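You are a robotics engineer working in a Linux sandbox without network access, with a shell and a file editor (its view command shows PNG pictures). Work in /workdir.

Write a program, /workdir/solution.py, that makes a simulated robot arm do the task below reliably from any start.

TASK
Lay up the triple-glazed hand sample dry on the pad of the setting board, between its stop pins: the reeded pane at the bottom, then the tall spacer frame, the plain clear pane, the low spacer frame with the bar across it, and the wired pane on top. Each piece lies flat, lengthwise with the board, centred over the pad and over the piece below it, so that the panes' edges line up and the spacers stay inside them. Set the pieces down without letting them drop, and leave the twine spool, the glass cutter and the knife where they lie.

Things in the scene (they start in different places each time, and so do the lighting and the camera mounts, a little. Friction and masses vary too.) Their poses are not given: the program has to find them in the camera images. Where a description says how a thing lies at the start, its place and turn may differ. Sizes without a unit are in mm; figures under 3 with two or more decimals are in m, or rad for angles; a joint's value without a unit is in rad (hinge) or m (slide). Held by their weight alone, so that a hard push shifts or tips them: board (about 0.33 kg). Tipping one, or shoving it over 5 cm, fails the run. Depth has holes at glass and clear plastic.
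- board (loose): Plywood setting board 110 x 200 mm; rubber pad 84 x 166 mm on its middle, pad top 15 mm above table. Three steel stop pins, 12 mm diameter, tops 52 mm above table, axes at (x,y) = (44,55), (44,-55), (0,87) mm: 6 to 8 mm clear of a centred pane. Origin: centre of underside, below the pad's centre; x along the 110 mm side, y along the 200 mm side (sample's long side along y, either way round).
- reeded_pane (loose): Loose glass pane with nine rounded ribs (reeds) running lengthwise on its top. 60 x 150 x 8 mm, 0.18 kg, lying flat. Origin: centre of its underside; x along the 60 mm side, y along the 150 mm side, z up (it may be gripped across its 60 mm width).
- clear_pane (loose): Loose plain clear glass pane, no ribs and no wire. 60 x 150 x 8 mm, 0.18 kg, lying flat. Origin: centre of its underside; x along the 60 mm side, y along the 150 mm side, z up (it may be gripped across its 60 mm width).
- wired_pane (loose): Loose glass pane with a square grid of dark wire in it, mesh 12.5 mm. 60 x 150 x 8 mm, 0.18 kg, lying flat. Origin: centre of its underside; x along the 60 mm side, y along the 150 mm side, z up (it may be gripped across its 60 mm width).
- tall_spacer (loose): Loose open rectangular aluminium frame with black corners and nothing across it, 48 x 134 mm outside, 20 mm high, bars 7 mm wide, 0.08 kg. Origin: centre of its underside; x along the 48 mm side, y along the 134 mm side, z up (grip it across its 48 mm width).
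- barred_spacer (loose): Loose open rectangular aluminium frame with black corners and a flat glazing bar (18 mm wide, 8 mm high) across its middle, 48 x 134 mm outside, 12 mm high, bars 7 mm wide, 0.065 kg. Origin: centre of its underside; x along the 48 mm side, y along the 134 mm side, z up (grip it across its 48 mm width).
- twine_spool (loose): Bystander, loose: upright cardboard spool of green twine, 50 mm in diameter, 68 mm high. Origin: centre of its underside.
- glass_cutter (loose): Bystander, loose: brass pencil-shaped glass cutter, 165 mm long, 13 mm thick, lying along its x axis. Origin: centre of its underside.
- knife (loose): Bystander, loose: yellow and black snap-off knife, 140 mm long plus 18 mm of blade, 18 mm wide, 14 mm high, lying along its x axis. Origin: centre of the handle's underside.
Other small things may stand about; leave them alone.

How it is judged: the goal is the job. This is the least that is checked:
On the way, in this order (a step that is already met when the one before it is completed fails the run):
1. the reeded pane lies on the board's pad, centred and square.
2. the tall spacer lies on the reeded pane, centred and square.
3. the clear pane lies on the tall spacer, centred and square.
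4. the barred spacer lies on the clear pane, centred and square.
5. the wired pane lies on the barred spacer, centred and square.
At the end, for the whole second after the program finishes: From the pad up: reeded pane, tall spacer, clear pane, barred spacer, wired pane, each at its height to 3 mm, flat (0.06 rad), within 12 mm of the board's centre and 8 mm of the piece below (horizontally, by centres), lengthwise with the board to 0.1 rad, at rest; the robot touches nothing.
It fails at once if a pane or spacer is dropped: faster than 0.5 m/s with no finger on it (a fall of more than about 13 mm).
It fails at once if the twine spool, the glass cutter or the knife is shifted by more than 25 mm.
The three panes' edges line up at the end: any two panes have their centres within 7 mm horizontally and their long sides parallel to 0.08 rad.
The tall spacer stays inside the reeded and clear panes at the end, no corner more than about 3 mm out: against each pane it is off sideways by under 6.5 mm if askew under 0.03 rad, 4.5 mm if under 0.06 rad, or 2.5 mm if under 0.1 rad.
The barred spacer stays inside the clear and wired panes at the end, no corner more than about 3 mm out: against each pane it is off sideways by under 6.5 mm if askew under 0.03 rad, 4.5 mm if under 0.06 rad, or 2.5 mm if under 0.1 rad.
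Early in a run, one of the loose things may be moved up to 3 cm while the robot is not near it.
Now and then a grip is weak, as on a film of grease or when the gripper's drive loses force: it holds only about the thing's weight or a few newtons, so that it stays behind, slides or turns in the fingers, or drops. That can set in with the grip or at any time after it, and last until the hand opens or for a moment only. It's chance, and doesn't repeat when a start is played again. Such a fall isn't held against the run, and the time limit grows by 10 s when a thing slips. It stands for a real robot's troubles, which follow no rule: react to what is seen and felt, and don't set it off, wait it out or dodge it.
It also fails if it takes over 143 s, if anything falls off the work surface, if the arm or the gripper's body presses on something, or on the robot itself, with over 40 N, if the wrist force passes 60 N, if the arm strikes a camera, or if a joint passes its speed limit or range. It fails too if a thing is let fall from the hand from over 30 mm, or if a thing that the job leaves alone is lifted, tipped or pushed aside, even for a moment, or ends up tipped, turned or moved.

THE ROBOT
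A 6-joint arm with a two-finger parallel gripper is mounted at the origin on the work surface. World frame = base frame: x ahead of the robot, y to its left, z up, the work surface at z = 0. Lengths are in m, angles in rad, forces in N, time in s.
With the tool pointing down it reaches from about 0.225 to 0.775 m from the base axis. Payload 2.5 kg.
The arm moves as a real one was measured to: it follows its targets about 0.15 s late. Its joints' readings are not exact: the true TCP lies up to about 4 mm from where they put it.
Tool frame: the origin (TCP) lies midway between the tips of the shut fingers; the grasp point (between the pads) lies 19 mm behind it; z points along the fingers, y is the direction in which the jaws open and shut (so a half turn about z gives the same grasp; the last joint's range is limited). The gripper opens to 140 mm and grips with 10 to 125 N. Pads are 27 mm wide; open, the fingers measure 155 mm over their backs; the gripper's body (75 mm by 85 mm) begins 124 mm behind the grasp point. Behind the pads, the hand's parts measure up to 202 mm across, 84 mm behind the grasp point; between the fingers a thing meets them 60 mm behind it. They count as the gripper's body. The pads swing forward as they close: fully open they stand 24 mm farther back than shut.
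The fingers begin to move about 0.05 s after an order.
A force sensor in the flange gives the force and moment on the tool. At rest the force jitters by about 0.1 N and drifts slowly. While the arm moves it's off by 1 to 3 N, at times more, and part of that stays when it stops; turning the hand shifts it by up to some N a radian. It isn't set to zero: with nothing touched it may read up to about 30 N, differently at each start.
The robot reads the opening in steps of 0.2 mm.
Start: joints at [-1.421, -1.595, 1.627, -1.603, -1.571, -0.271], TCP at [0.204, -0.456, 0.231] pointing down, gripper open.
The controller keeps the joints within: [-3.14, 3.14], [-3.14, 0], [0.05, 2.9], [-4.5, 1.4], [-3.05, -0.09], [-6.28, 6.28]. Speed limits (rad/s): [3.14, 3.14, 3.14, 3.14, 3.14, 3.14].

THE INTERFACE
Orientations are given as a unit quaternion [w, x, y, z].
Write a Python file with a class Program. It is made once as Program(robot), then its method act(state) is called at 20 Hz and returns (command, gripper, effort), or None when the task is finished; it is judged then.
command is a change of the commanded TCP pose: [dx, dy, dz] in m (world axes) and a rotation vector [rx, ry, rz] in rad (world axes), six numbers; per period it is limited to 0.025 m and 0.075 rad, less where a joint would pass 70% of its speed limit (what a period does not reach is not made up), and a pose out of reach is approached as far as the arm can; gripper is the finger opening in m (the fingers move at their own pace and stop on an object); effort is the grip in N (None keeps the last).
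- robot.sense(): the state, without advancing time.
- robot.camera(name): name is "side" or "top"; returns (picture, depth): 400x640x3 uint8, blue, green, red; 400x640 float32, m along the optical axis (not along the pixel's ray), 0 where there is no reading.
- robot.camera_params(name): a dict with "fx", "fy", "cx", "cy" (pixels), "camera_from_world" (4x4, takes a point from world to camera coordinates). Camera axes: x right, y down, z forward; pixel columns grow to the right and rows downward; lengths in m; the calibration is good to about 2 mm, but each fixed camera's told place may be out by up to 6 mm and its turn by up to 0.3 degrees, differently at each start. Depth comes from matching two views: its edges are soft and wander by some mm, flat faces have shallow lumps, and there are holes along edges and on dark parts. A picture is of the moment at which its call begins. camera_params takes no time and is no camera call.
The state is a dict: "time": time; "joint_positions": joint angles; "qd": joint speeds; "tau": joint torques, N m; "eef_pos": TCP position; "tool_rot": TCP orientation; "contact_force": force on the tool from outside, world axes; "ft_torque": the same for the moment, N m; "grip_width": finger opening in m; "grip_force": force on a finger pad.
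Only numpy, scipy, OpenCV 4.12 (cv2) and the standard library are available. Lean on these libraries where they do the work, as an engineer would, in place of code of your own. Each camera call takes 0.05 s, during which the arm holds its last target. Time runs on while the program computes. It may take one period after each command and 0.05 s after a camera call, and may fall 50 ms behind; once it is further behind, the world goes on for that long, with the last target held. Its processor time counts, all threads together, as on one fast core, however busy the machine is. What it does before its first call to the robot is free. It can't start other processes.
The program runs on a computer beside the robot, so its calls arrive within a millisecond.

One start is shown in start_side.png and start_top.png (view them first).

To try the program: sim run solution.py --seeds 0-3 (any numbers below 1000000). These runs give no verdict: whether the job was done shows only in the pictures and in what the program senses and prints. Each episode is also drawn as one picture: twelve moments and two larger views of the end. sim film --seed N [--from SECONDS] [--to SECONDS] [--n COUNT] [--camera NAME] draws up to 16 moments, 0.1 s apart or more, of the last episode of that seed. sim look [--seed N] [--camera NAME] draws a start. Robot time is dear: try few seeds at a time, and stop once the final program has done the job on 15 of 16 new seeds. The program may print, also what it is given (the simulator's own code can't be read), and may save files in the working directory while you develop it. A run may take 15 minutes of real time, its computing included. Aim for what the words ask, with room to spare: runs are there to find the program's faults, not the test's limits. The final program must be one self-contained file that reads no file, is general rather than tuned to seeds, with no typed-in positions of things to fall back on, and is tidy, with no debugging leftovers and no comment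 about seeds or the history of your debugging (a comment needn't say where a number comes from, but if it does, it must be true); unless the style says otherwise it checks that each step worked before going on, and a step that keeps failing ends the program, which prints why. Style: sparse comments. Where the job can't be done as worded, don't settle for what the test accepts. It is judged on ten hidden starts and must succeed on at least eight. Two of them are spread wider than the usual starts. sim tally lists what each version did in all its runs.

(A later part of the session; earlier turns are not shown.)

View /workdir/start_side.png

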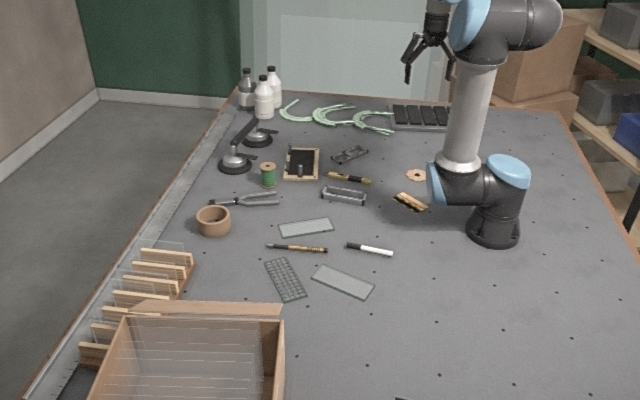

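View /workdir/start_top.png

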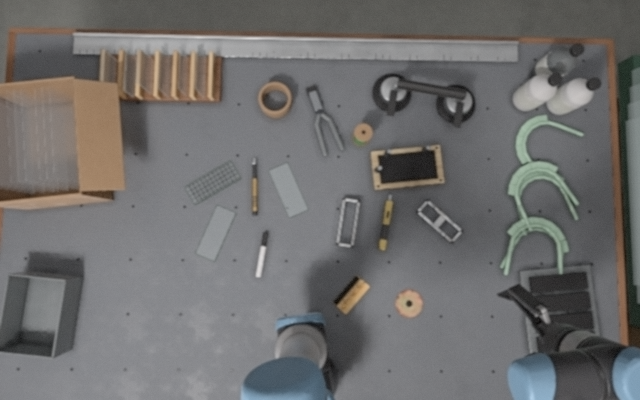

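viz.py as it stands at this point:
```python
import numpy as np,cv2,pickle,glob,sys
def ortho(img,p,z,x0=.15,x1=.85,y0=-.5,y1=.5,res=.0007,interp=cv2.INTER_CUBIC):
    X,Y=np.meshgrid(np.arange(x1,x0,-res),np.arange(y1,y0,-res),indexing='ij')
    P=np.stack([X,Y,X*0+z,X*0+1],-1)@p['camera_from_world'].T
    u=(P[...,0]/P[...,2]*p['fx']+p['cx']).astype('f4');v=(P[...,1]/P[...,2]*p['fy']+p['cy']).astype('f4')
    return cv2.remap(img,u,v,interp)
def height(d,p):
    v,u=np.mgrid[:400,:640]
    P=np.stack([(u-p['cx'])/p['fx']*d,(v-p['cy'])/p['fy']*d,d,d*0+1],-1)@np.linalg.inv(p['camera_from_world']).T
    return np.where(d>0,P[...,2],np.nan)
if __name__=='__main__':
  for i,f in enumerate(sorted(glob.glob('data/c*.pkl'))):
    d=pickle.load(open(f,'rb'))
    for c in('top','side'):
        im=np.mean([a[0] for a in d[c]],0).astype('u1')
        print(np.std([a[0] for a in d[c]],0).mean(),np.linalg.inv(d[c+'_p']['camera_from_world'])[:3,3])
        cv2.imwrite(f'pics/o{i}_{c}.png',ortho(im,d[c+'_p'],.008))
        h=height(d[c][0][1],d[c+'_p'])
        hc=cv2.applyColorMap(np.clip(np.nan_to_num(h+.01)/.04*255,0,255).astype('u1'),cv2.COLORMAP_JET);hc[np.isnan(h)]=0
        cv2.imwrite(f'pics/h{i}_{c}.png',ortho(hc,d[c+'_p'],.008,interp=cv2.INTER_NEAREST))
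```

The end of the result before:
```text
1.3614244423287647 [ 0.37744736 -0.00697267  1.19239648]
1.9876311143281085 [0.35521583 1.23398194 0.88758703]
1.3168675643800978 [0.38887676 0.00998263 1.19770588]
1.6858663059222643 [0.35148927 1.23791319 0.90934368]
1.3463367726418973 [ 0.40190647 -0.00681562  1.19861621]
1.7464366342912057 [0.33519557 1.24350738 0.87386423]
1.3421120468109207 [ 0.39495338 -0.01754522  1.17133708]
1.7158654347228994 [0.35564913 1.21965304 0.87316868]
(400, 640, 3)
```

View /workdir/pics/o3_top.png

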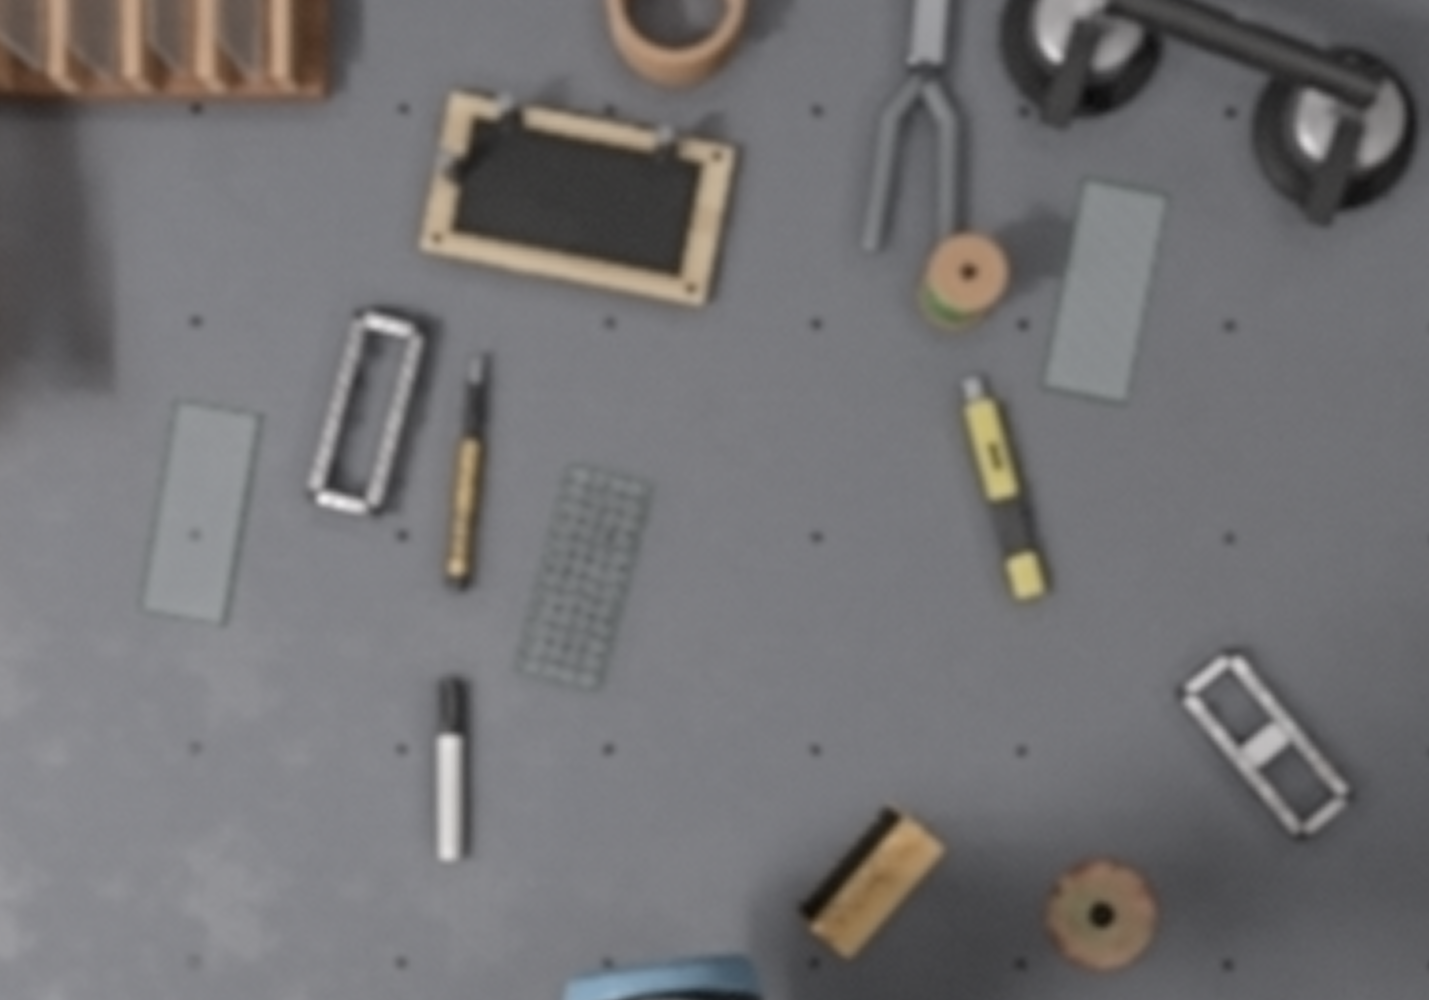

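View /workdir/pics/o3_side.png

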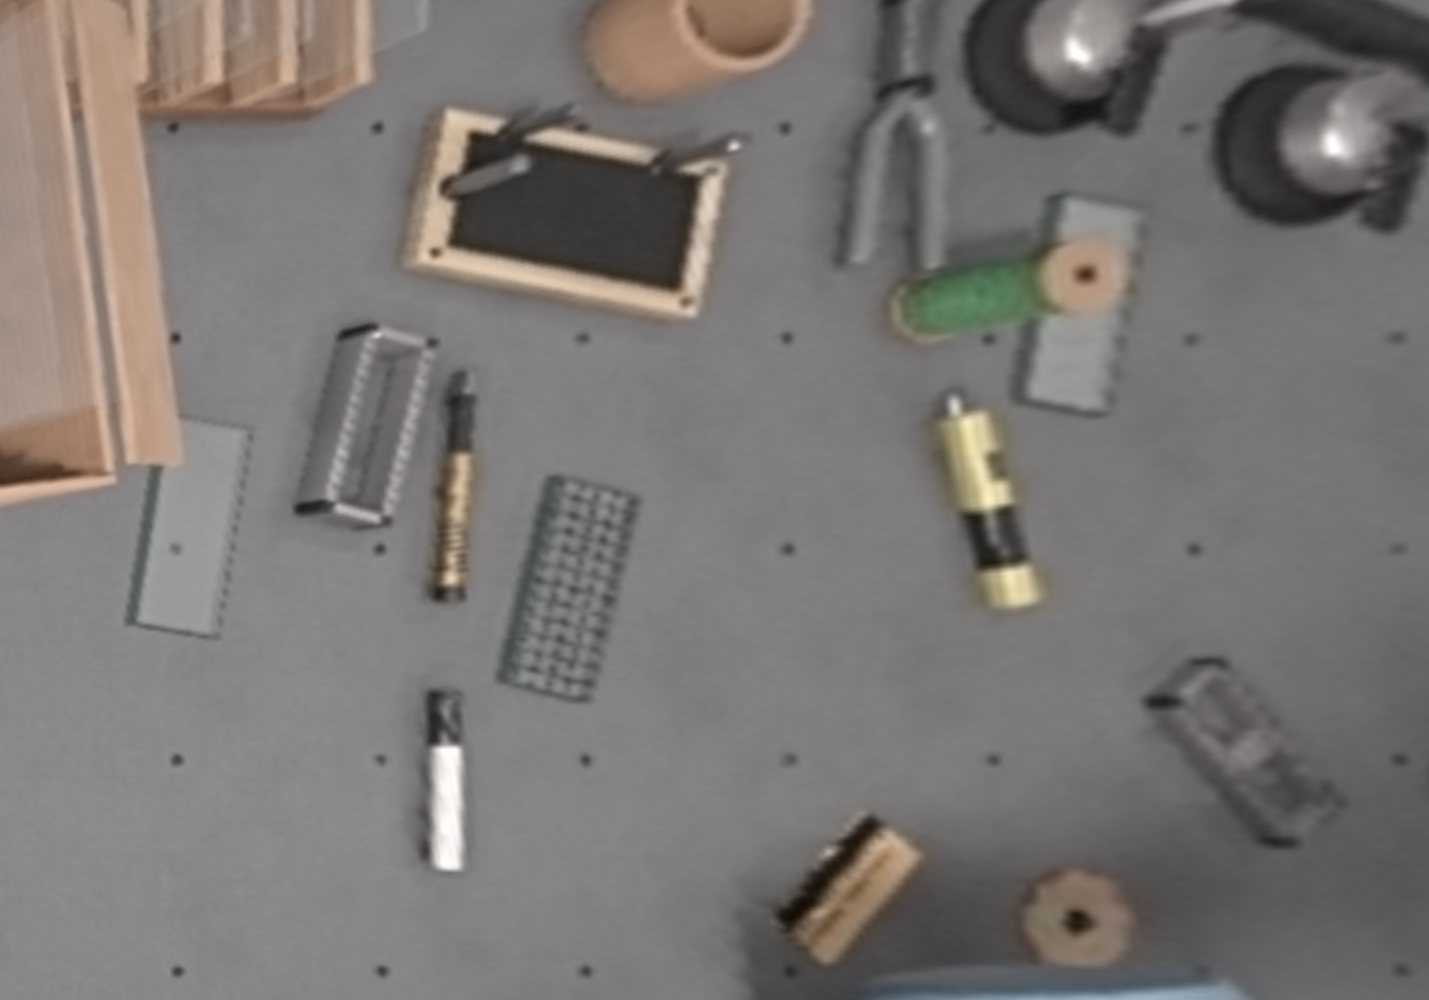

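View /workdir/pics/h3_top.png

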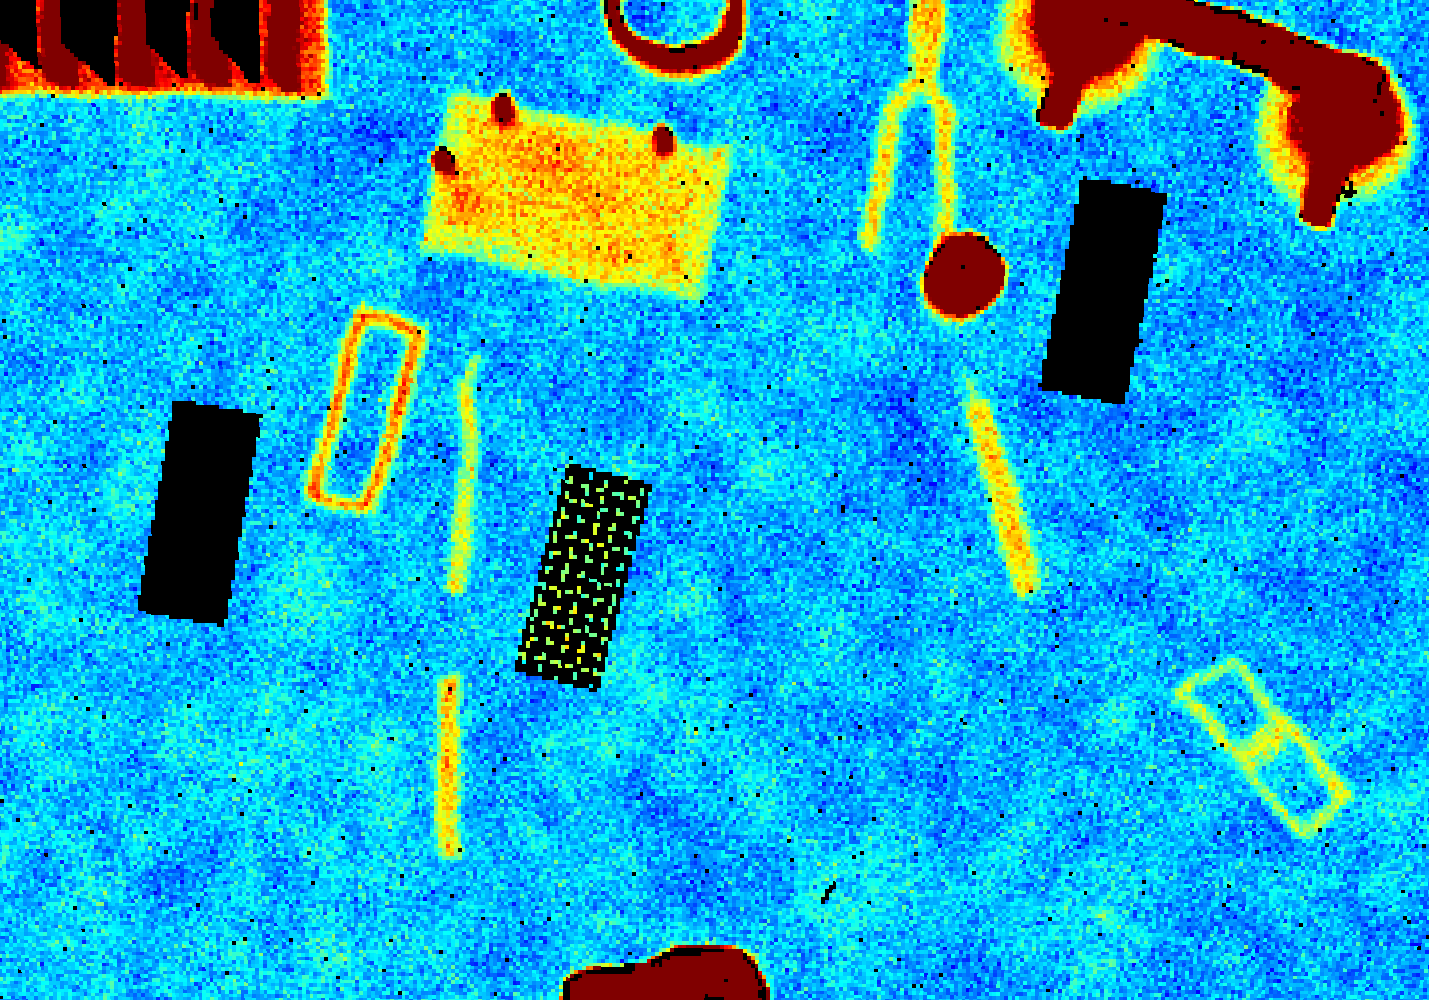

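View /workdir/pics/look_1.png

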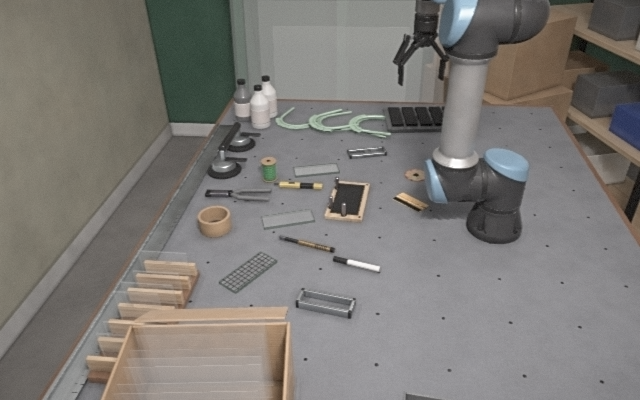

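```bash
cd /workdir; cat > v2.py <<'E'
from viz import *
rows=[];ov=[]
for i,f in enumerate(sorted(glob.glob('data/c*.pkl'))):
    d=pickle.load(open(f,'rb'))
    p=d['top_p'];im=np.mean([a[0] for a in d['top']],0).astype('f4')
    ims=np.mean([a[0] for a in d['side']],0).astype('f4')
    ov.append(ortho(im,p,.008,res=.0014).clip(0,255))
    hole=np.mean([a[1]==0 for a in d['top']],0).astype('f4')
    o=ortho(hole,p,.008,res=.001,interp=cv2.INTER_LINEAR)>.5
    o=cv2.morphologyEx(o.astype('u1'),cv2.MORPH_CLOSE,np.ones((7,7)))
    row=[]
    for c in cv2.findContours(o,cv2.RETR_EXTERNAL,cv2.CHAIN_APPROX_NONE)[0]:
        (u,v),wh,a=cv2.minAreaRect(c)
        if 140<max(wh)<165 and 55<min(wh)<72:
            x,y=.85-v*.001,.5-u*.001;print(i,x,y,wh,a)
            t=ortho(im,p,.008,x-.1,x+.0999,y-.1,y+.0999,.0008)
            s=ortho(ims,d['side_p'],.008,x-.1,x+.0999,y-.1,y+.0999,.0008)
            row+= [np.clip((q-np.median(q[115:135,115:135]))*5+128,0,255) for q in (t,s)]
    while len(row)<6: row.append(row[0]*0)
    rows.append(np.hstack(row[:6]))
cv2.imwrite('pics/a.png',np.vstack(rows))
cv2.imwrite('pics/b.png',np.vstack([np.hstack(ov[:2]),np.hstack(ov[2:])]))
E
python3 v2.py
```

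View /workdir/pics/a.png

View /workdir/pics/b.png

```text
0 0.36204061889648437 0.43779772567749026 (149.02293395996094, 63.03422927856445) 17.241458892822266
0 0.4490309143066406 0.1148668212890625 (151.6305389404297, 61.862525939941406) 59.82648468017578
0 0.6710868377685546 -0.054256225585937456 (151.62213134765625, 63.227272033691406) 37.25529098510742
1 0.5143861999511719 0.3713584136962891 (153.7525177001953, 63.34914016723633) 55.885528564453125
1 0.5532807922363281 0.2644961700439453 (153.66058349609375, 62.709651947021484) 52.12501525878906
1 0.5805432739257812 0.1253594665527344 (153.29222106933594, 62.27267074584961) 72.89727020263672
2 0.46682919311523435 -0.05601971435546871 (62.151424407958984, 152.15176391601562) 49.727989196777344
2 0.5821681823730469 0.37581854248046875 (64.56956481933594, 152.0250244140625) 34.76519775390625
2 0.6092510833740234 -0.231654541015625 (62.43310546875, 153.757080078125) 31.607501983642578
3 0.4463458557128906 0.09251422119140623 (62.55445098876953, 152.18698120117188) 14.743562698364258
3 0.491340576171875 0.36076341247558597 (64.53228759765625, 151.4828643798828) 10.007979393005371
3 0.6464443969726562 -0.27184155273437505 (63.17497634887695, 153.60189819335938) 11.633633613586426
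[ WARN:0@1.088] global loadsave.cpp:1063 imwrite_ Unsupported depth image for selected encoder is fallbacked to CV_8U.
```

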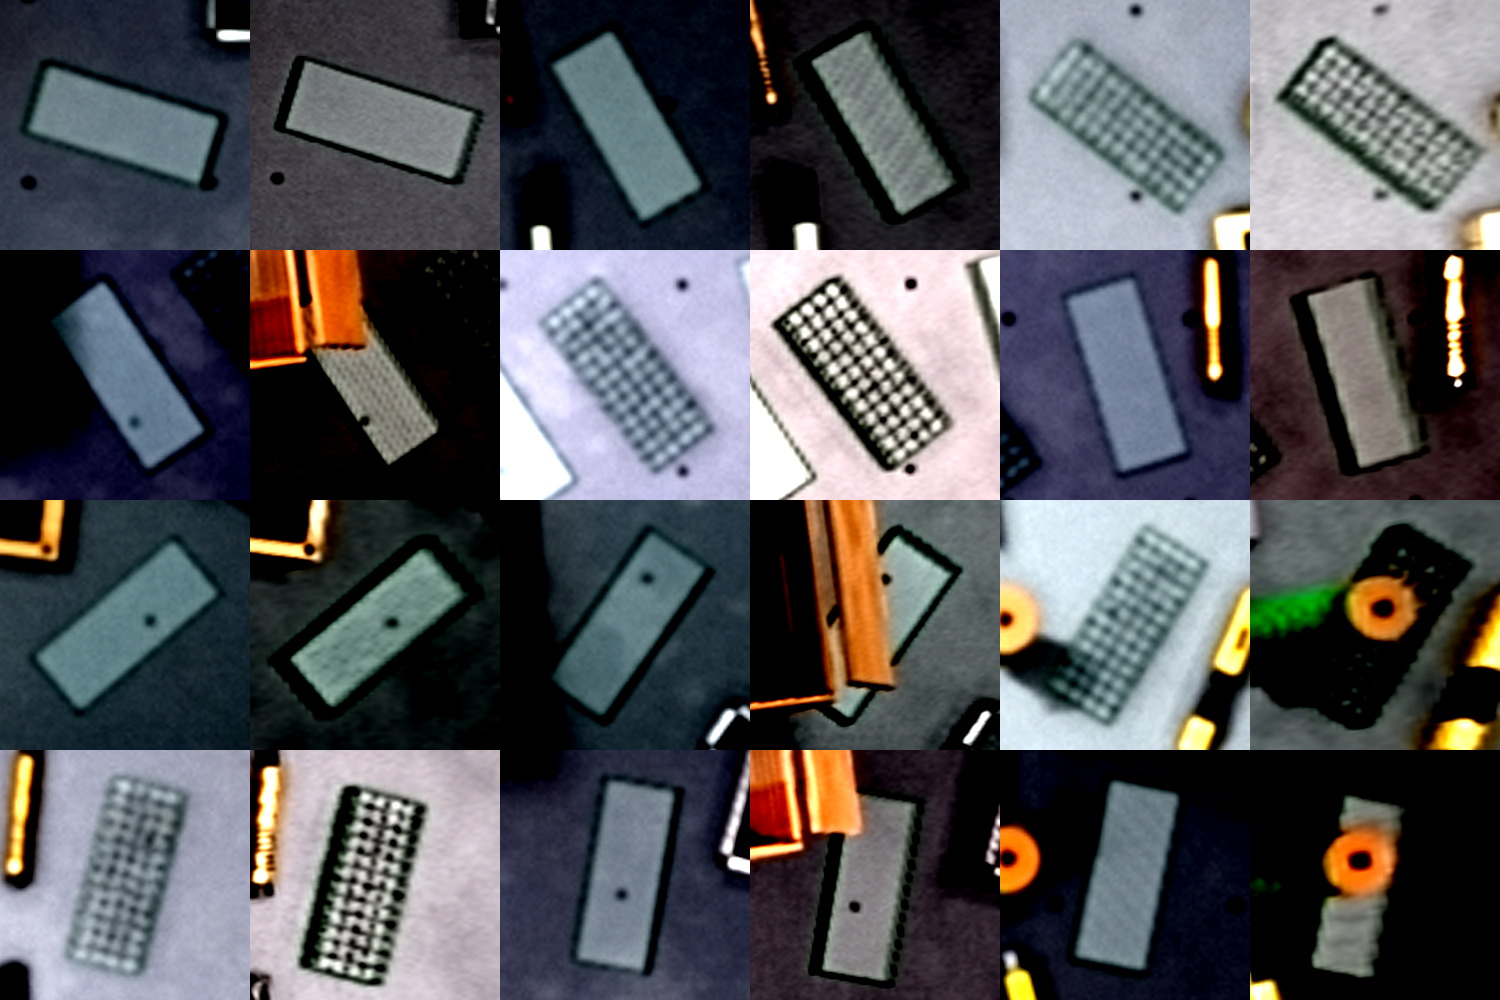

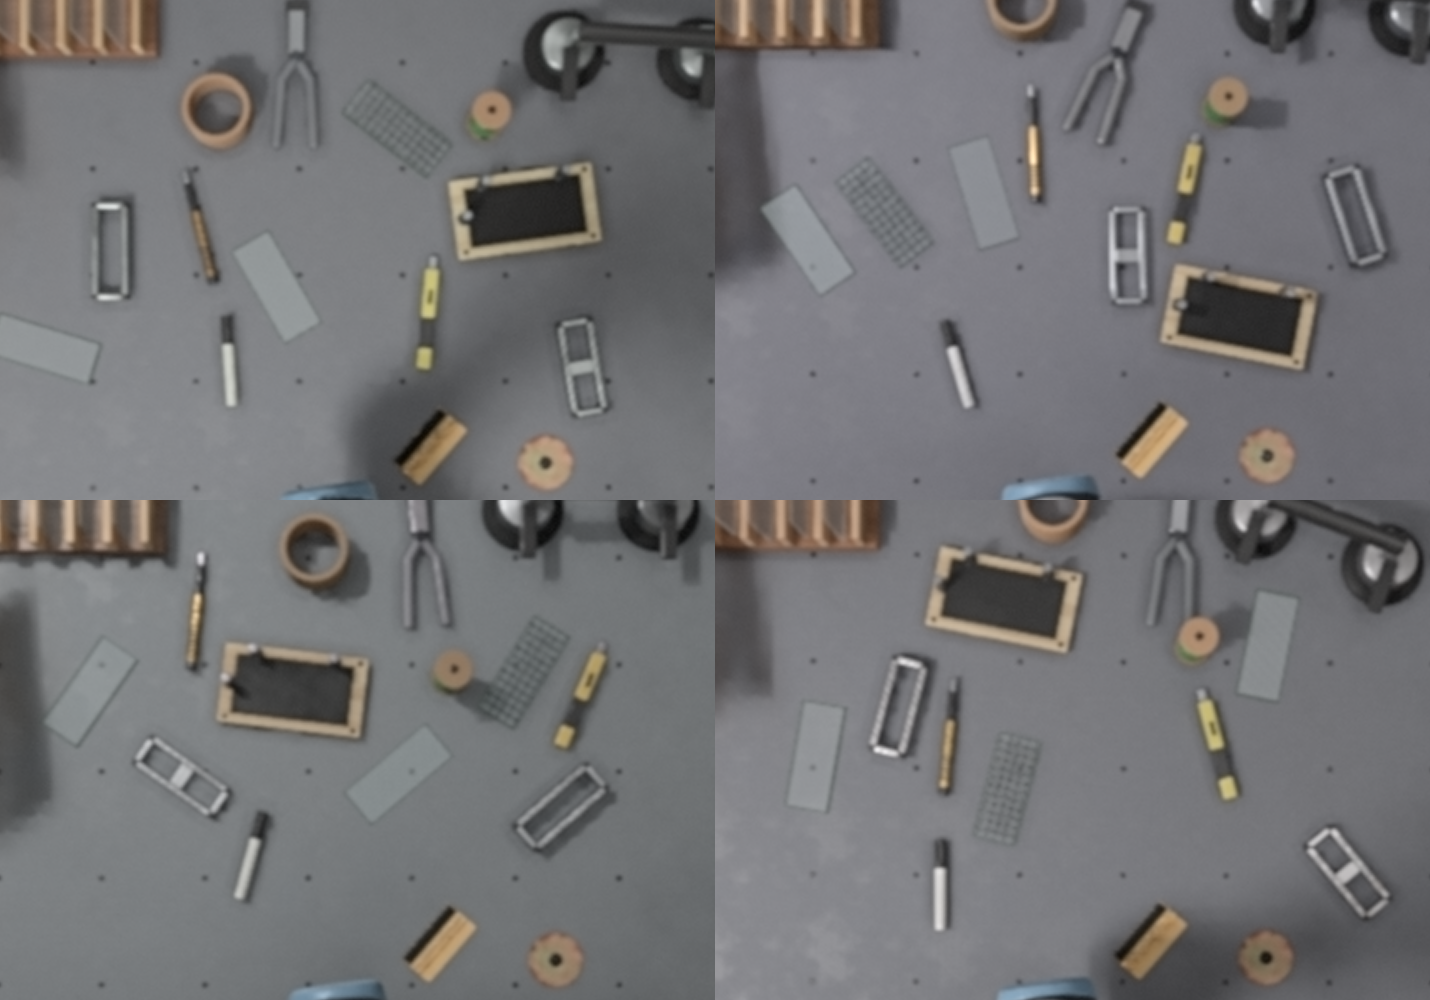

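```bash
cd /workdir; cat > v3.py <<'E'
from viz import *
def ground(p,z):
    v,u=np.mgrid[:400,:640];T=np.linalg.inv(p['camera_from_world'])
    r=np.stack([(u-p['cx'])/p['fx'],(v-p['cy'])/p['fy'],u*0+1.],-1)@T[:3,:3].T
    return T[:3,3]+r*((z-T[2,3])/r[...,2:])
tiles=[]
for i,f in enumerate(sorted(glob.glob('data/c*.pkl'))):
    d=pickle.load(open(f,'rb'))
    for cam in('top','side'):
      p=d[cam+'_p'];im=np.mean([a[0] for a in d[cam]],(0,3)).astype('f4')
      hole=np.mean([a[1]==0 for a in d[cam]],0).astype('f4')
      o=ortho(hole,p,.008,y1=.6,res=.001,interp=cv2.INTER_LINEAR)>.5
      G=ground(p,.008);hp=im-cv2.GaussianBlur(im,(0,0),1.5)
      for c in cv2.findContours(o.astype('u1'),cv2.RETR_EXTERNAL,cv2.CHAIN_APPROX_NONE)[0]:
        (u,v),wh,a=cv2.minAreaRect(c)
        if 140<max(wh)<175 and 55<min(wh)<82:
            x,y=.85-v*.001,.6-u*.001
            a=np.radians(a+(90 if wh[0]<wh[1] else 0)); L=np.array([-np.sin(a),-np.cos(a)])
            q=G[...,:2]-[x,y];l=q@L;s=q@[-L[1],L[0]]
            m=(abs(l)<.062)&(abs(s)<.02)&(hole>.5)
            r=np.clip(hp[m],-4,4);r-=r.mean()
            ps=np.arange(.0055,.0075,.00005);out=[]
            for k in (1,2,3):
              A=np.array([[abs(np.mean(r*np.exp(2j*np.pi*k*(s[m]+t*l[m])/P)))*2 for P in ps] for t in np.arange(-.03,.031,.004)])
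              j=np.unravel_index(A.argmax(),A.shape);out.append('%.2f@%.2f,%d'%(A.max(),ps[j[1]]*1e3,j[0]))
            print(i,cam,'%.2f %.2f'%(x,y),m.sum(),'sd %.2f'%r.std(),out)
E
python3 v3.py; python3 - <<'E'
import pickle,glob,cv2,numpy as np
d=pickle.load(open(sorted(glob.glob('/workdir/data/c*'))[3],'rb'))
im,de=d['top'][0]
a=cv2.resize(im[110:240,170:450],None,fx=5,fy=5,interpolation=0)
h=np.mean([x[1]==0 for x in d['top']],0)
b=cv2.resize((h[110:240,170:450]*255).astype('u1'),None,fx=5,fy=5,interpolation=0)
cv2.imwrite('/workdir/pics/a.png',np.vstack([a,cv2.cvtColor(b,8)]))
D=np.array([x[1] for x in d['top']])[:,250:300,100:240]
print(np.median(D.std(0)), np.median(abs(D[0]-D[1])))
E
```

View /workdir/pics/a.png

```text
0 top 0.36 0.44 644 sd 0.57 ['0.18@7.45,7', '0.11@5.85,5', '0.12@7.35,7']
0 top 0.45 0.11 634 sd 0.64 ['0.31@6.45,8', '0.11@5.65,6', '0.11@6.15,7']
0 top 0.67 -0.05 458 sd 2.65 ['0.83@6.05,10', '0.67@6.30,9', '2.31@6.25,8']
0 side 0.37 0.43 769 sd 0.84 ['0.09@5.50,0', '0.13@7.40,7', '0.12@5.60,2']
0 side 0.45 0.11 405 sd 2.03 ['1.06@6.60,7', '0.40@6.35,9', '0.25@6.30,5']
0 side 0.67 -0.06 183 sd 2.40 ['0.51@5.80,4', '0.74@6.30,7', '0.60@7.20,2']
1 top 0.51 0.37 628 sd 0.85 ['0.34@6.45,8', '0.11@6.95,10', '0.11@6.75,8']
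1 top 0.55 0.26 486 sd 2.94 ['0.72@6.10,9', '0.46@5.60,13', '2.68@6.00,11']
1 top 0.58 0.13 609 sd 0.61 ['0.16@7.30,7', '0.10@7.45,3', '0.11@6.55,7']
1 side 0.55 0.27 365 sd 2.96 ['0.48@5.85,2', '1.20@6.25,7', '0.72@6.15,4']
1 side 0.58 0.14 409 sd 1.74 ['0.26@5.50,7', '0.24@6.95,7', '0.18@6.20,9']
2 top 0.47 -0.06 622 sd 0.90 ['0.31@6.35,7', '0.09@7.45,6', '0.29@6.55,8']
2 top 0.58 0.38 600 sd 1.04 ['0.27@6.25,7', '0.16@5.95,8', '0.28@6.10,14']
2 top 0.61 -0.23 480 sd 2.77 ['0.60@6.15,6', '0.35@6.30,7', '0.89@6.15,15']
2 side 0.46 -0.06 305 sd 2.12 ['0.96@6.35,6', '0.83@6.55,7', '0.64@6.55,7']
3 top 0.45 0.09 530 sd 2.59 ['1.04@6.15,6', '1.58@5.70,0', '0.44@6.90,0']
3 top 0.49 0.36 651 sd 0.93 ['0.20@6.35,9', '0.21@5.95,5', '0.19@7.35,1']
3 top 0.65 -0.27 623 sd 0.88 ['0.33@6.45,7', '0.55@6.60,7', '0.10@5.95,6']
3 side 0.44 0.10 269 sd 2.56 ['0.83@6.10,10', '0.90@6.25,10', '0.69@7.05,0']
0.0019384142 0.002169311
```

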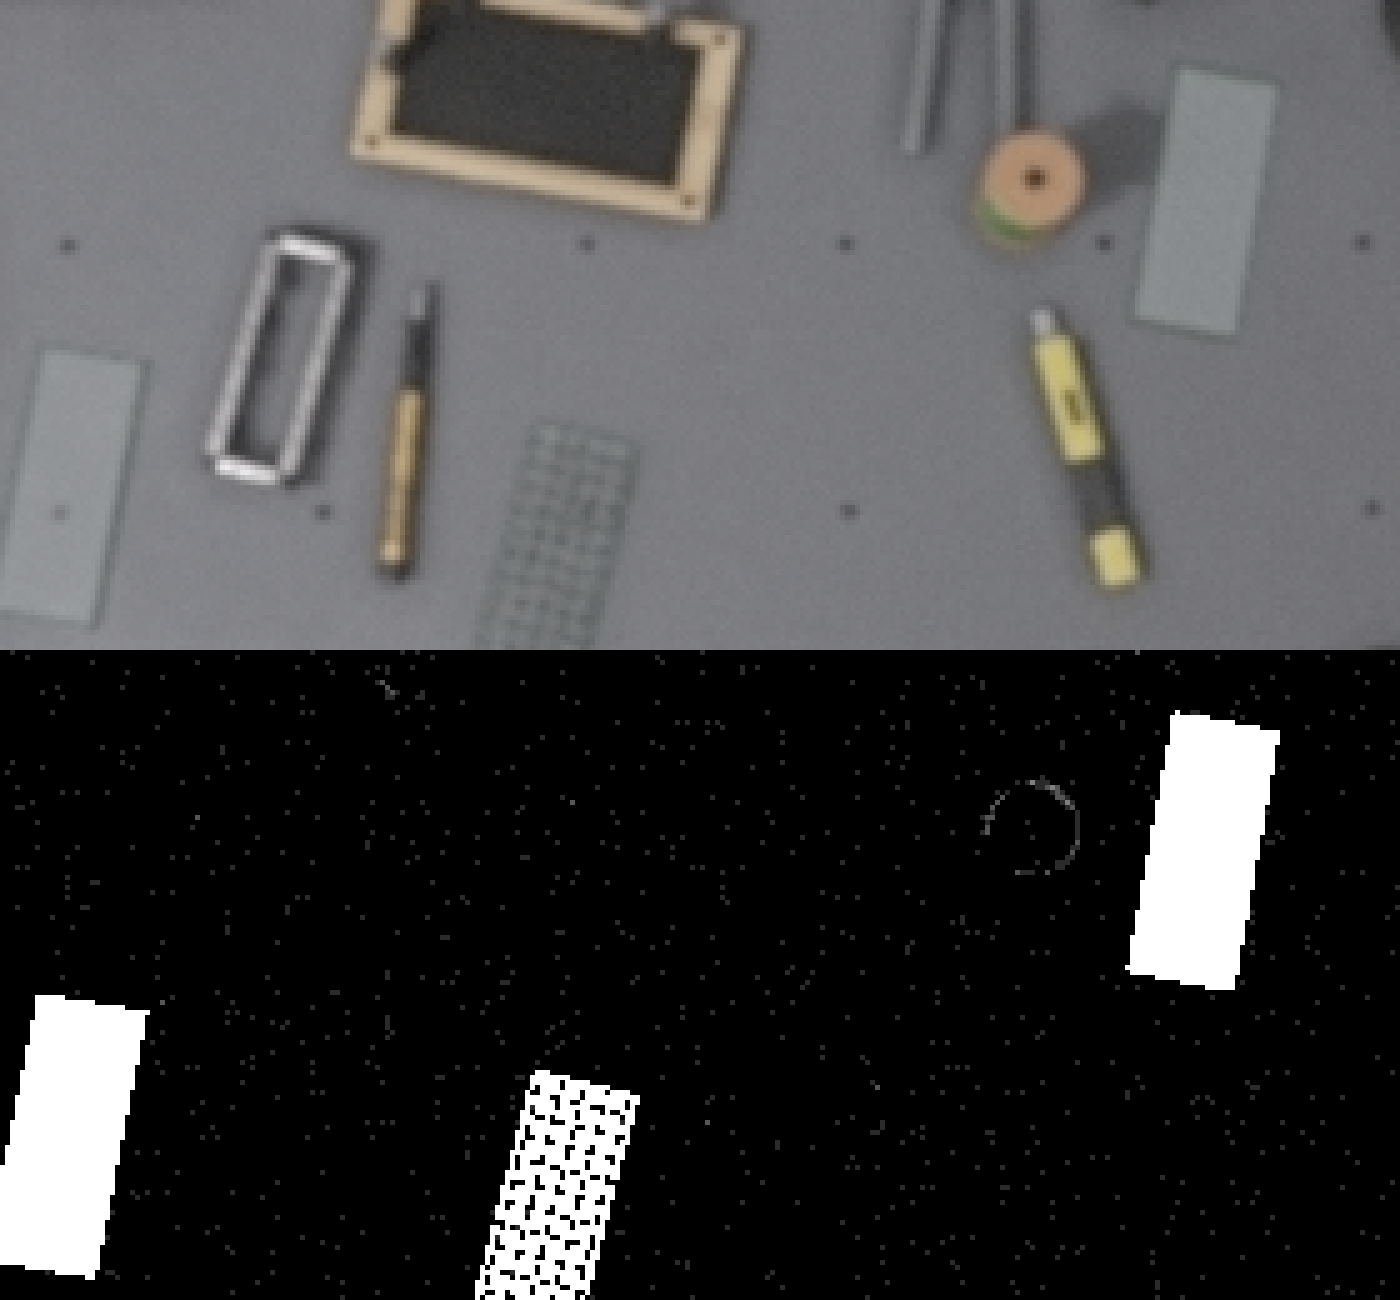

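```bash
cd /workdir; cat > v4.py <<'E'
from viz import *
from scipy.spatial.transform import Rotation as R
def pts(d,p):
    v,u=np.mgrid[:400,:640]
    return (np.stack([(u-p['cx'])/p['fx']*d,(v-p['cy'])/p['fy']*d,d,d*0+1],-1)@np.linalg.inv(p['camera_from_world']).T)[...,:3]
def holes(im,p):
    o=ortho(im,p,0,res=.001);hp=cv2.GaussianBlur(o,(0,0),3)-cv2.GaussianBlur(o,(0,0),8);out=[]
    for x in (.175,.325,.475,.625,.775):
      for y in(-.375,-.225,-.075,.075,.225,.375):
        r,c=int((.85-x)*1000),int((.5-y)*1000);w=hp[r-18:r+19,c-18:c+19];j=np.unravel_index(w.argmin(),w.shape)
        if -16<w.min()<-5 and w.max()<4: out.append((x,y,18-j[0],18-j[1]))
    out=np.array(out);return len(out),np.median(out[:,2:],0),np.median(abs(out[:,2:]-np.median(out[:,2:],0)),0)
for i,f in enumerate(sorted(glob.glob('data/c*.pkl'))):
    d=pickle.load(open(f,'rb'))
    for cam in('top','side'):
      p=d[cam+'_p'];im=np.mean([a[0] for a in d[cam]],(0,3)).astype('f4')
      D=np.median([a[1] for a in d[cam]],0);P=pts(D,p)
      m=(D>0)&(abs(P[...,2])<.025)&(P[...,0]>0.)&(P[...,0]<.85)&(abs(P[...,1])<.65);Q=P[m]
      T=np.linalg.inv(p['camera_from_world']);A=np.c_[Q[:,:2]-T[:2,3],np.ones(len(Q))];k=np.ones(len(Q),bool)
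      for t in(.01,.005,.003,.003):
        c=np.linalg.lstsq(A[k],Q[k,2],rcond=None)[0];k=abs(A@c-Q[:,2])<t
      T[:3,:3]=R.from_rotvec([-c[1],c[0],0]).as_matrix()@T[:3,:3];T[2,3]-=c[2]
      p2=dict(p,camera_from_world=np.linalg.inv(T))
      print(i,cam,np.round(c*1e3,1),holes(im,p),holes(im,p2))
E
python3 v4.py
```

```text
0 top [-1.2  5.  -3.2] (8, array([-9. , 14.5]), array([0.5, 3.5])) (7, array([-8.,  6.]), array([0., 8.]))
0 side [-2.3 -1.2  2.1] (6, array([-7.,  5.]), array([0.5, 2.5])) (6, array([-5., 14.]), array([0. , 3.5]))
1 top [3.1 0.3 3.2] (10, array([1., 3.]), array([0.5, 8. ])) (10, array([-3.,  3.]), array([0.5, 9. ]))
Traceback (most recent call last):
  File "/workdir/v4.py", line 24, in <module>
    print(i,cam,np.round(c*1e3,1),holes(im,p),holes(im,p2))
                                  ~~~~~^^^^^^
  File "/workdir/v4.py", line 12, in holes
    out=np.array(out);return len(out),np.median(out[:,2:],0),np.median(abs(out[:,2:]-np.median(out[:,2:],0)),0)
                                                ~~~^^^^^^
IndexError: too many indices for array: array is 1-dimensional, but 2 were indexed
```

```bash
cd /workdir; sed -i 's/(-.375,-.225,-.075,.075,.225,.375)/(-.362,-.217,-.072,.073,.218,.363)/; s/-16<w.min()<-5 and w.max()<4/-16<w.min()<-3 and w.max()<3/' v4.py; sed -i "s/for cam in('top','side')/for cam in('top',)/" v4.py; python3 v4.py
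```

```text
0 top [-1.2  5.  -3.2] (7, array([-9.,  9.]), array([0., 0.])) (6, array([-8. ,  3.5]), array([0. , 0.5]))
1 top [3.1 0.3 3.2] (7, array([1., 2.]), array([0., 1.])) (6, array([-2.5,  0.5]), array([0.5, 1. ]))
2 top [-0.2 -3.3  4.1] (5, array([-5., -4.]), array([0., 0.])) (5, array([-5.,  0.]), array([0., 0.]))
3 top [-0.8  1.2  2.4] (14, array([-1.,  1.]), array([1., 1.])) (14, array([0., 0.]), array([1., 1.]))
```

```bash
cd /workdir; cat > exp.py <<'E'
import numpy as np, pickle
from scipy.spatial.transform import Rotation as R
class Program:
    def __init__(s, robot):
        s.r=robot;s.g=s.run();s.w=.14;s.log=[];s.pics=[];s.tag=''
    def act(s, st):
        s.st=st
        if not hasattr(s,'p'):
            s.p=st['eef_pos'].copy();s.R=R.from_quat(st['tool_rot'],scalar_first=True);m=s.R.as_matrix();s.yaw=np.arctan2(m[1,0],m[0,0])
        s.log.append(dict(st,cmd=s.p.copy(),cyaw=s.yaw,tag=s.tag))
        try: d=next(s.g)
        except StopIteration:
            pickle.dump((s.log,s.pics),open('data/exp.pkl','wb'));return None
        if d is None:d=np.zeros(4)
        s.p+=d[:3];s.yaw+=d[3]
        return [*d[:3],0,0,d[3]],s.w,40
    def move(s,p,yaw=None,v=.3,wait=6):
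        yaw=s.yaw if yaw is None else s.yaw+(yaw-s.yaw+np.pi/2)%np.pi-np.pi/2
        D=np.r_[np.array(p)-s.p,yaw-s.yaw];L=np.linalg.norm(D[:3])
        n=int(max(L/v*1.57,abs(D[3])/1.3*1.57,np.sqrt(L*5/1.5))/.05)+2
        for k in np.diff(.5-.5*np.cos(np.linspace(0,np.pi,n+1))): yield D*k
        for _ in range(wait): yield
    def touch(s,zmin,v):
        s.tag='touch';f0=s.st['contact_force'][2]
        while s.p[2]>zmin and s.st['contact_force'][2]-f0<4: yield np.array([0,0,-v*.05,0])
        z=s.st['eef_pos'][2];print('touch',s.w,z,s.p[2],s.st['contact_force'][2]-f0)
        yield np.array([0,0,z-s.p[2],0])
        for _ in range(6): yield
        s.tag='';return z
    def pic(s,name):
        s.pics.append(dict(name=name,st=s.r.sense(),**{c:[s.r.camera(c) for _ in range(3)] for c in('top','side')},**{c+'_p':s.r.camera_params(c) for c in('top','side')}))
    def run(s):
        yield from s.move([.29,0,.18]);s.pic('park')
        for w,v in((.05,.005),(.09,.01)):
            s.w=w
            yield from s.move([.42,-.05,.05]);yield from s.move([.42,-.05,.008 if w<.08 else .004]);yield from s.touch(-.02,v)
            yield from s.move([.42,-.05,.05])
        for (x,y,a,w,h) in((.4913,.3608,-.175,.06,.008),(.592,.243,-.23,.048,.02)):
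            s.w=w+.03
            yield from s.move([*s.p[:2],.12],wait=0)
            yield from s.move([x,y,.12],a);s.pic('above')
            yield from s.move([x,y,.005]);z=yield from s.touch(-.02,.01)
            yield from s.move([x,y,z+.007]);s.w=0;s.tag='close'
            for _ in range(16): yield
            print('grip',s.st['grip_width'],s.st['grip_force']);s.tag='lift'
            yield from s.move([x,y,.09]);s.pic('lift');s.tag=''
            for q in([.63,.1],[.45,0],[.5,-.2]):
                yield from s.move([*q,.09],np.pi/2);s.pic('hover')
            yield from s.move([x,y,.09],a);yield from s.move([x,y,z+.012]);yield from s.touch(-.02,.01)
            s.w=w+.03;s.tag='open'
            for _ in range(10): yield
        yield from s.move([*s.p[:2],.12],wait=0)
        yield from s.move([.29,0,.18]);s.pic('park')
E
python3 -c "
import pickle,glob
for f in sorted(glob.glob('data/c*')):print(f,pickle.load(open(f,'rb'))['state']['contact_force'])"
```

```text
data/c0_4049.pkl [  2.38167352 -16.40828773  -7.28417468]
data/c1_27063.pkl [ -0.67831796  -5.97824537 -24.30065948]
data/c2_6070.pkl [8.06019626 0.20411876 1.21471212]
data/c3_17017.pkl [  9.01641457  16.86156383 -28.21326535]
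```

```bash
cd /workdir; sed -i 's/(.4913,.3608,-.175/(.491,.358,-.157/; s/(.592,.243,-.23/(.560,.240,-.245/' exp.py; sim run exp.py --seeds 0; cat > v5.py <<'E'
from viz import *
log,pics=pickle.load(open('data/exp.pkl','rb'))
for i,l in enumerate(log):
    if l['tag'] and (l['tag']!='touch' or any(k['tag']!='touch' for k in log[i:i+16])): print('%.2f %5s z %.2f cmd %.2f'%(l['time'],l['tag'],l['eef_pos'][2]*1e3,l['cmd'][2]*1e3),np.round((l['eef_pos']-l['cmd'])[:2]*1e3,2),np.round(l['contact_force']-log[0]['contact_force'],1),'%.1f %.1f'%(l['grip_width']*1e3,l['grip_force']))
T=[]
for k in pics:
    if k['name']=='park':continue
    col=[]
    for c in('top','side'):
        p=k[c+'_p'];q=p['camera_from_world']@np.r_[k['st']['eef_pos'],1];u,v=q[0]/q[2]*p['fx']+p['cx'],q[1]/q[2]*p['fy']+p['cy']
        im=np.mean([a[0] for a in k[c]],0).astype('u1');h=height(k[c][0][1],p)
        hc=cv2.applyColorMap(np.clip(np.nan_to_num(h+.01)/.25*255,0,255).astype('u1'),cv2.COLORMAP_JET);hc[np.isnan(h)]=255
        col+=[cv2.resize(cv2.getRectSubPix(a,(91,91),(round(u),round(v))),None,fx=4,fy=4,interpolation=0) for a in(im,hc)]
    T.append(np.vstack(col))
cv2.imwrite('pics/a.png',np.hstack(T[:5]));cv2.imwrite('pics/b.png',np.hstack(T[5:]));cv2.imwrite('pics/c.png',np.hstack([pics[0]['top'][0][0],pics[-1]['top'][0][0]]))
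E
python3 v5.py
```

View /workdir/pics/a.png

View /workdir/pics/b.png

View /workdir/pics/c.png

```text
seed 0: stopped at 53.85 s: the program stopped with an error, or used up its computing time (53.85 s)
  peaks (forces smoothed over 0.04 s; joint_speed as a share of its limit): {'wrist_N': 19.62, 'joint_speed': 0.31}
  printed:
    Traceback (most recent call last):
      File "/workdir/exp.py", line 11, in act
        try: d=next(s.g)
               ~~~~^^^^^
    StopIteration
    
    During handling of the above exception, another exception occurred:
    
    Traceback (most recent call last):
      File "/workdir/exp.py", line 13, in act
        pickle.dump((s.log,s.pics),open('data/exp.pkl','wb'));return None
        ~~~~~~~~~~~^^^^^^^^^^^^^^^^^^^^^^^^^^^^^^^^^^^^^^^^^^
    OSError: [Errno 27] File too large
    touch 0.05 -0.0017283593145516474 -0.0025000000000000005 4.791588503389885
    touch 0.09 -0.008078852929947575 -0.009500000000000001 8.844741277495217
    touch 0.09 -0.008094962739526323 -0.009500000000000008 6.848488154854202
    grip 0.057536000000000004 41.32206737995148
    touch 0 -0.0006571616295070644 -0.0020949627395263097 9.072659360847762
    touch 0.078 -0.0058057776117658305 -0.007500000000000007 12.213715092308728
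    grip 0.046168 41.08945369720459
    touch 0 0.001508926300316387 0.00019422238823415573 9.275203701245037
seed 0 drawn, picture: /workdir/pics/film_5_0.png
1 run
Traceback (most recent call last):
  File "/workdir/v5.py", line 2, in <module>
    log,pics=pickle.load(open('data/exp.pkl','rb'))
             ~~~~~~~~~~~^^^^^^^^^^^^^^^^^^^^^^^^^^^
_pickle.UnpicklingError: pickle data was truncated
```

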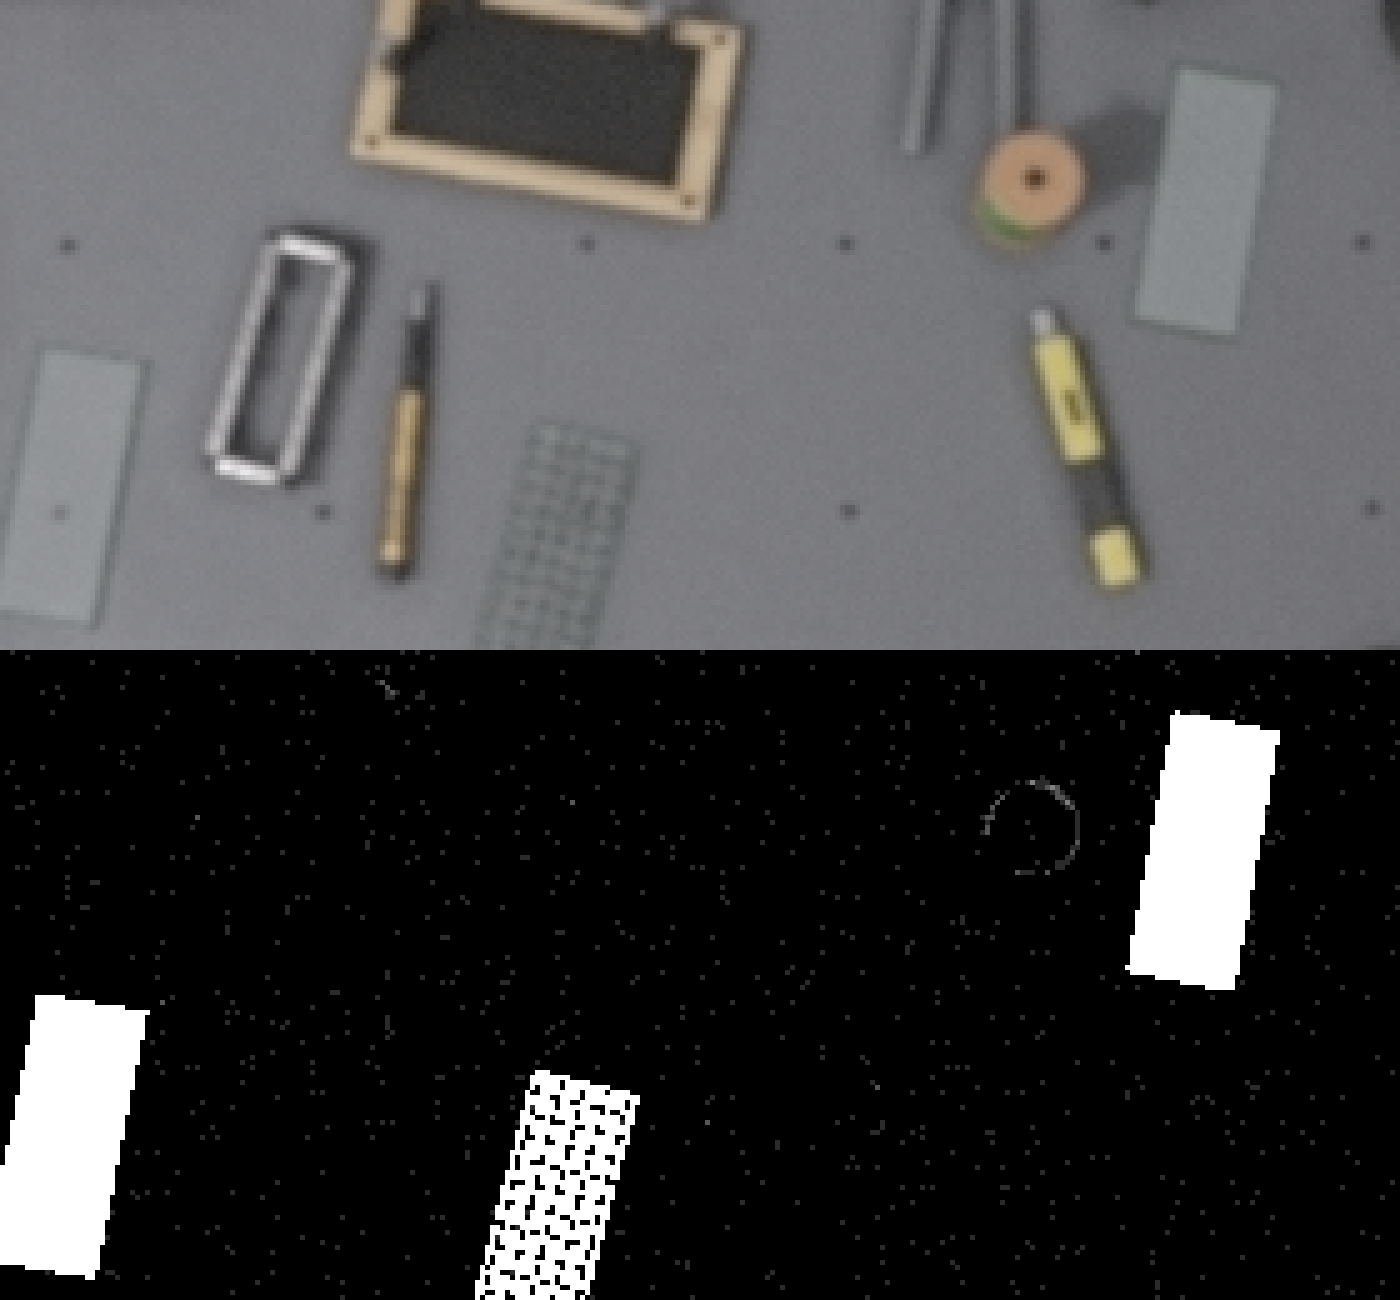

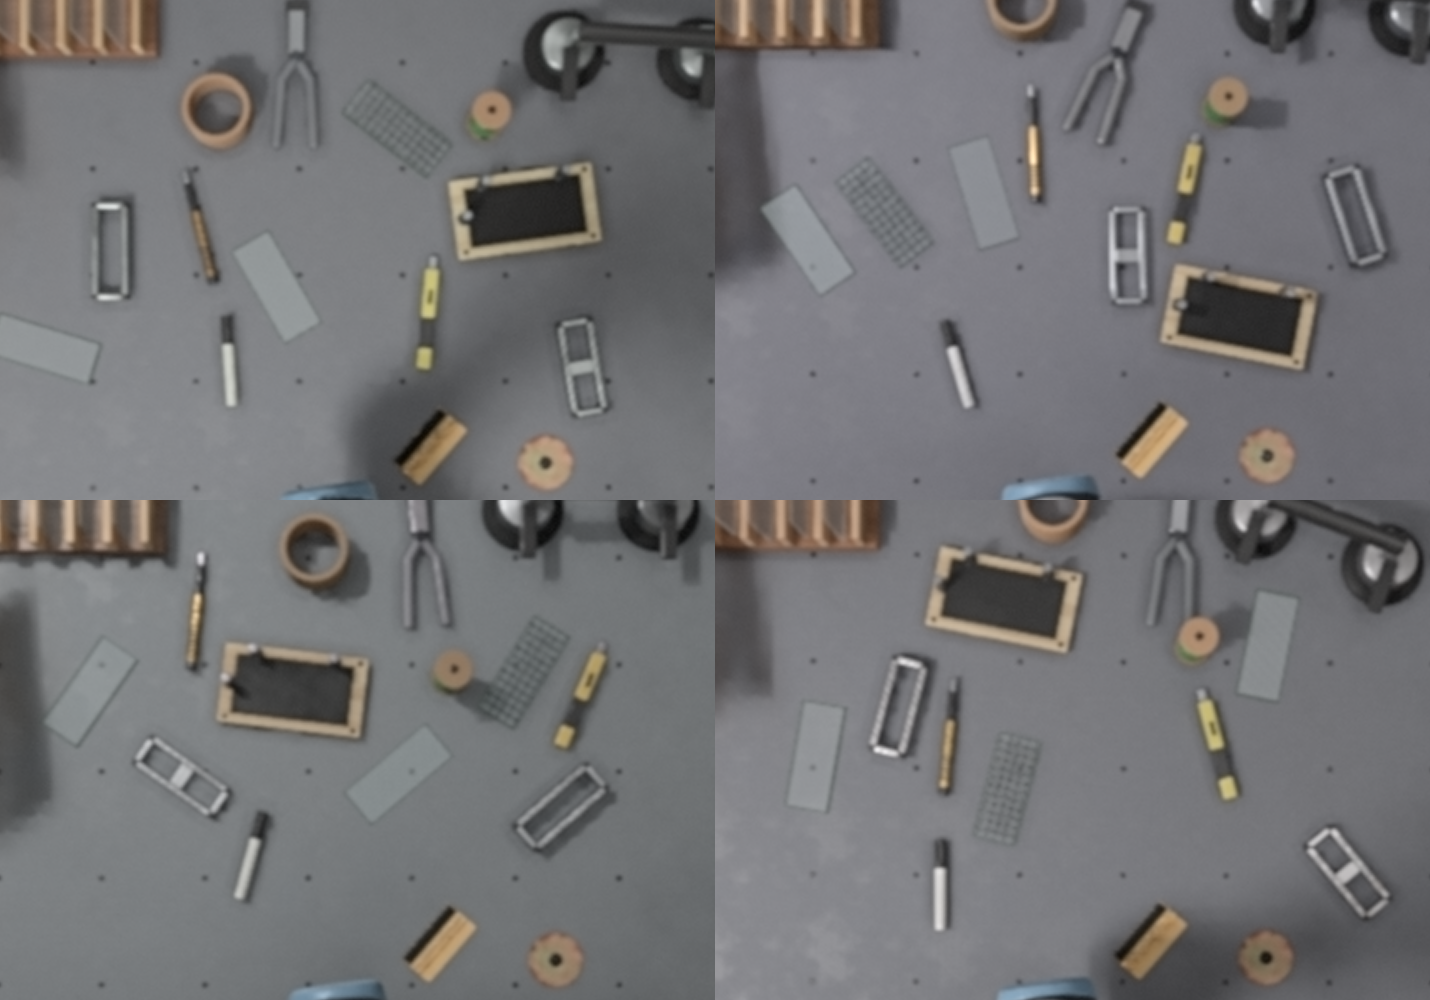

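```text
The path /workdir/pics/c.png does not exist. Please provide a valid path.
```

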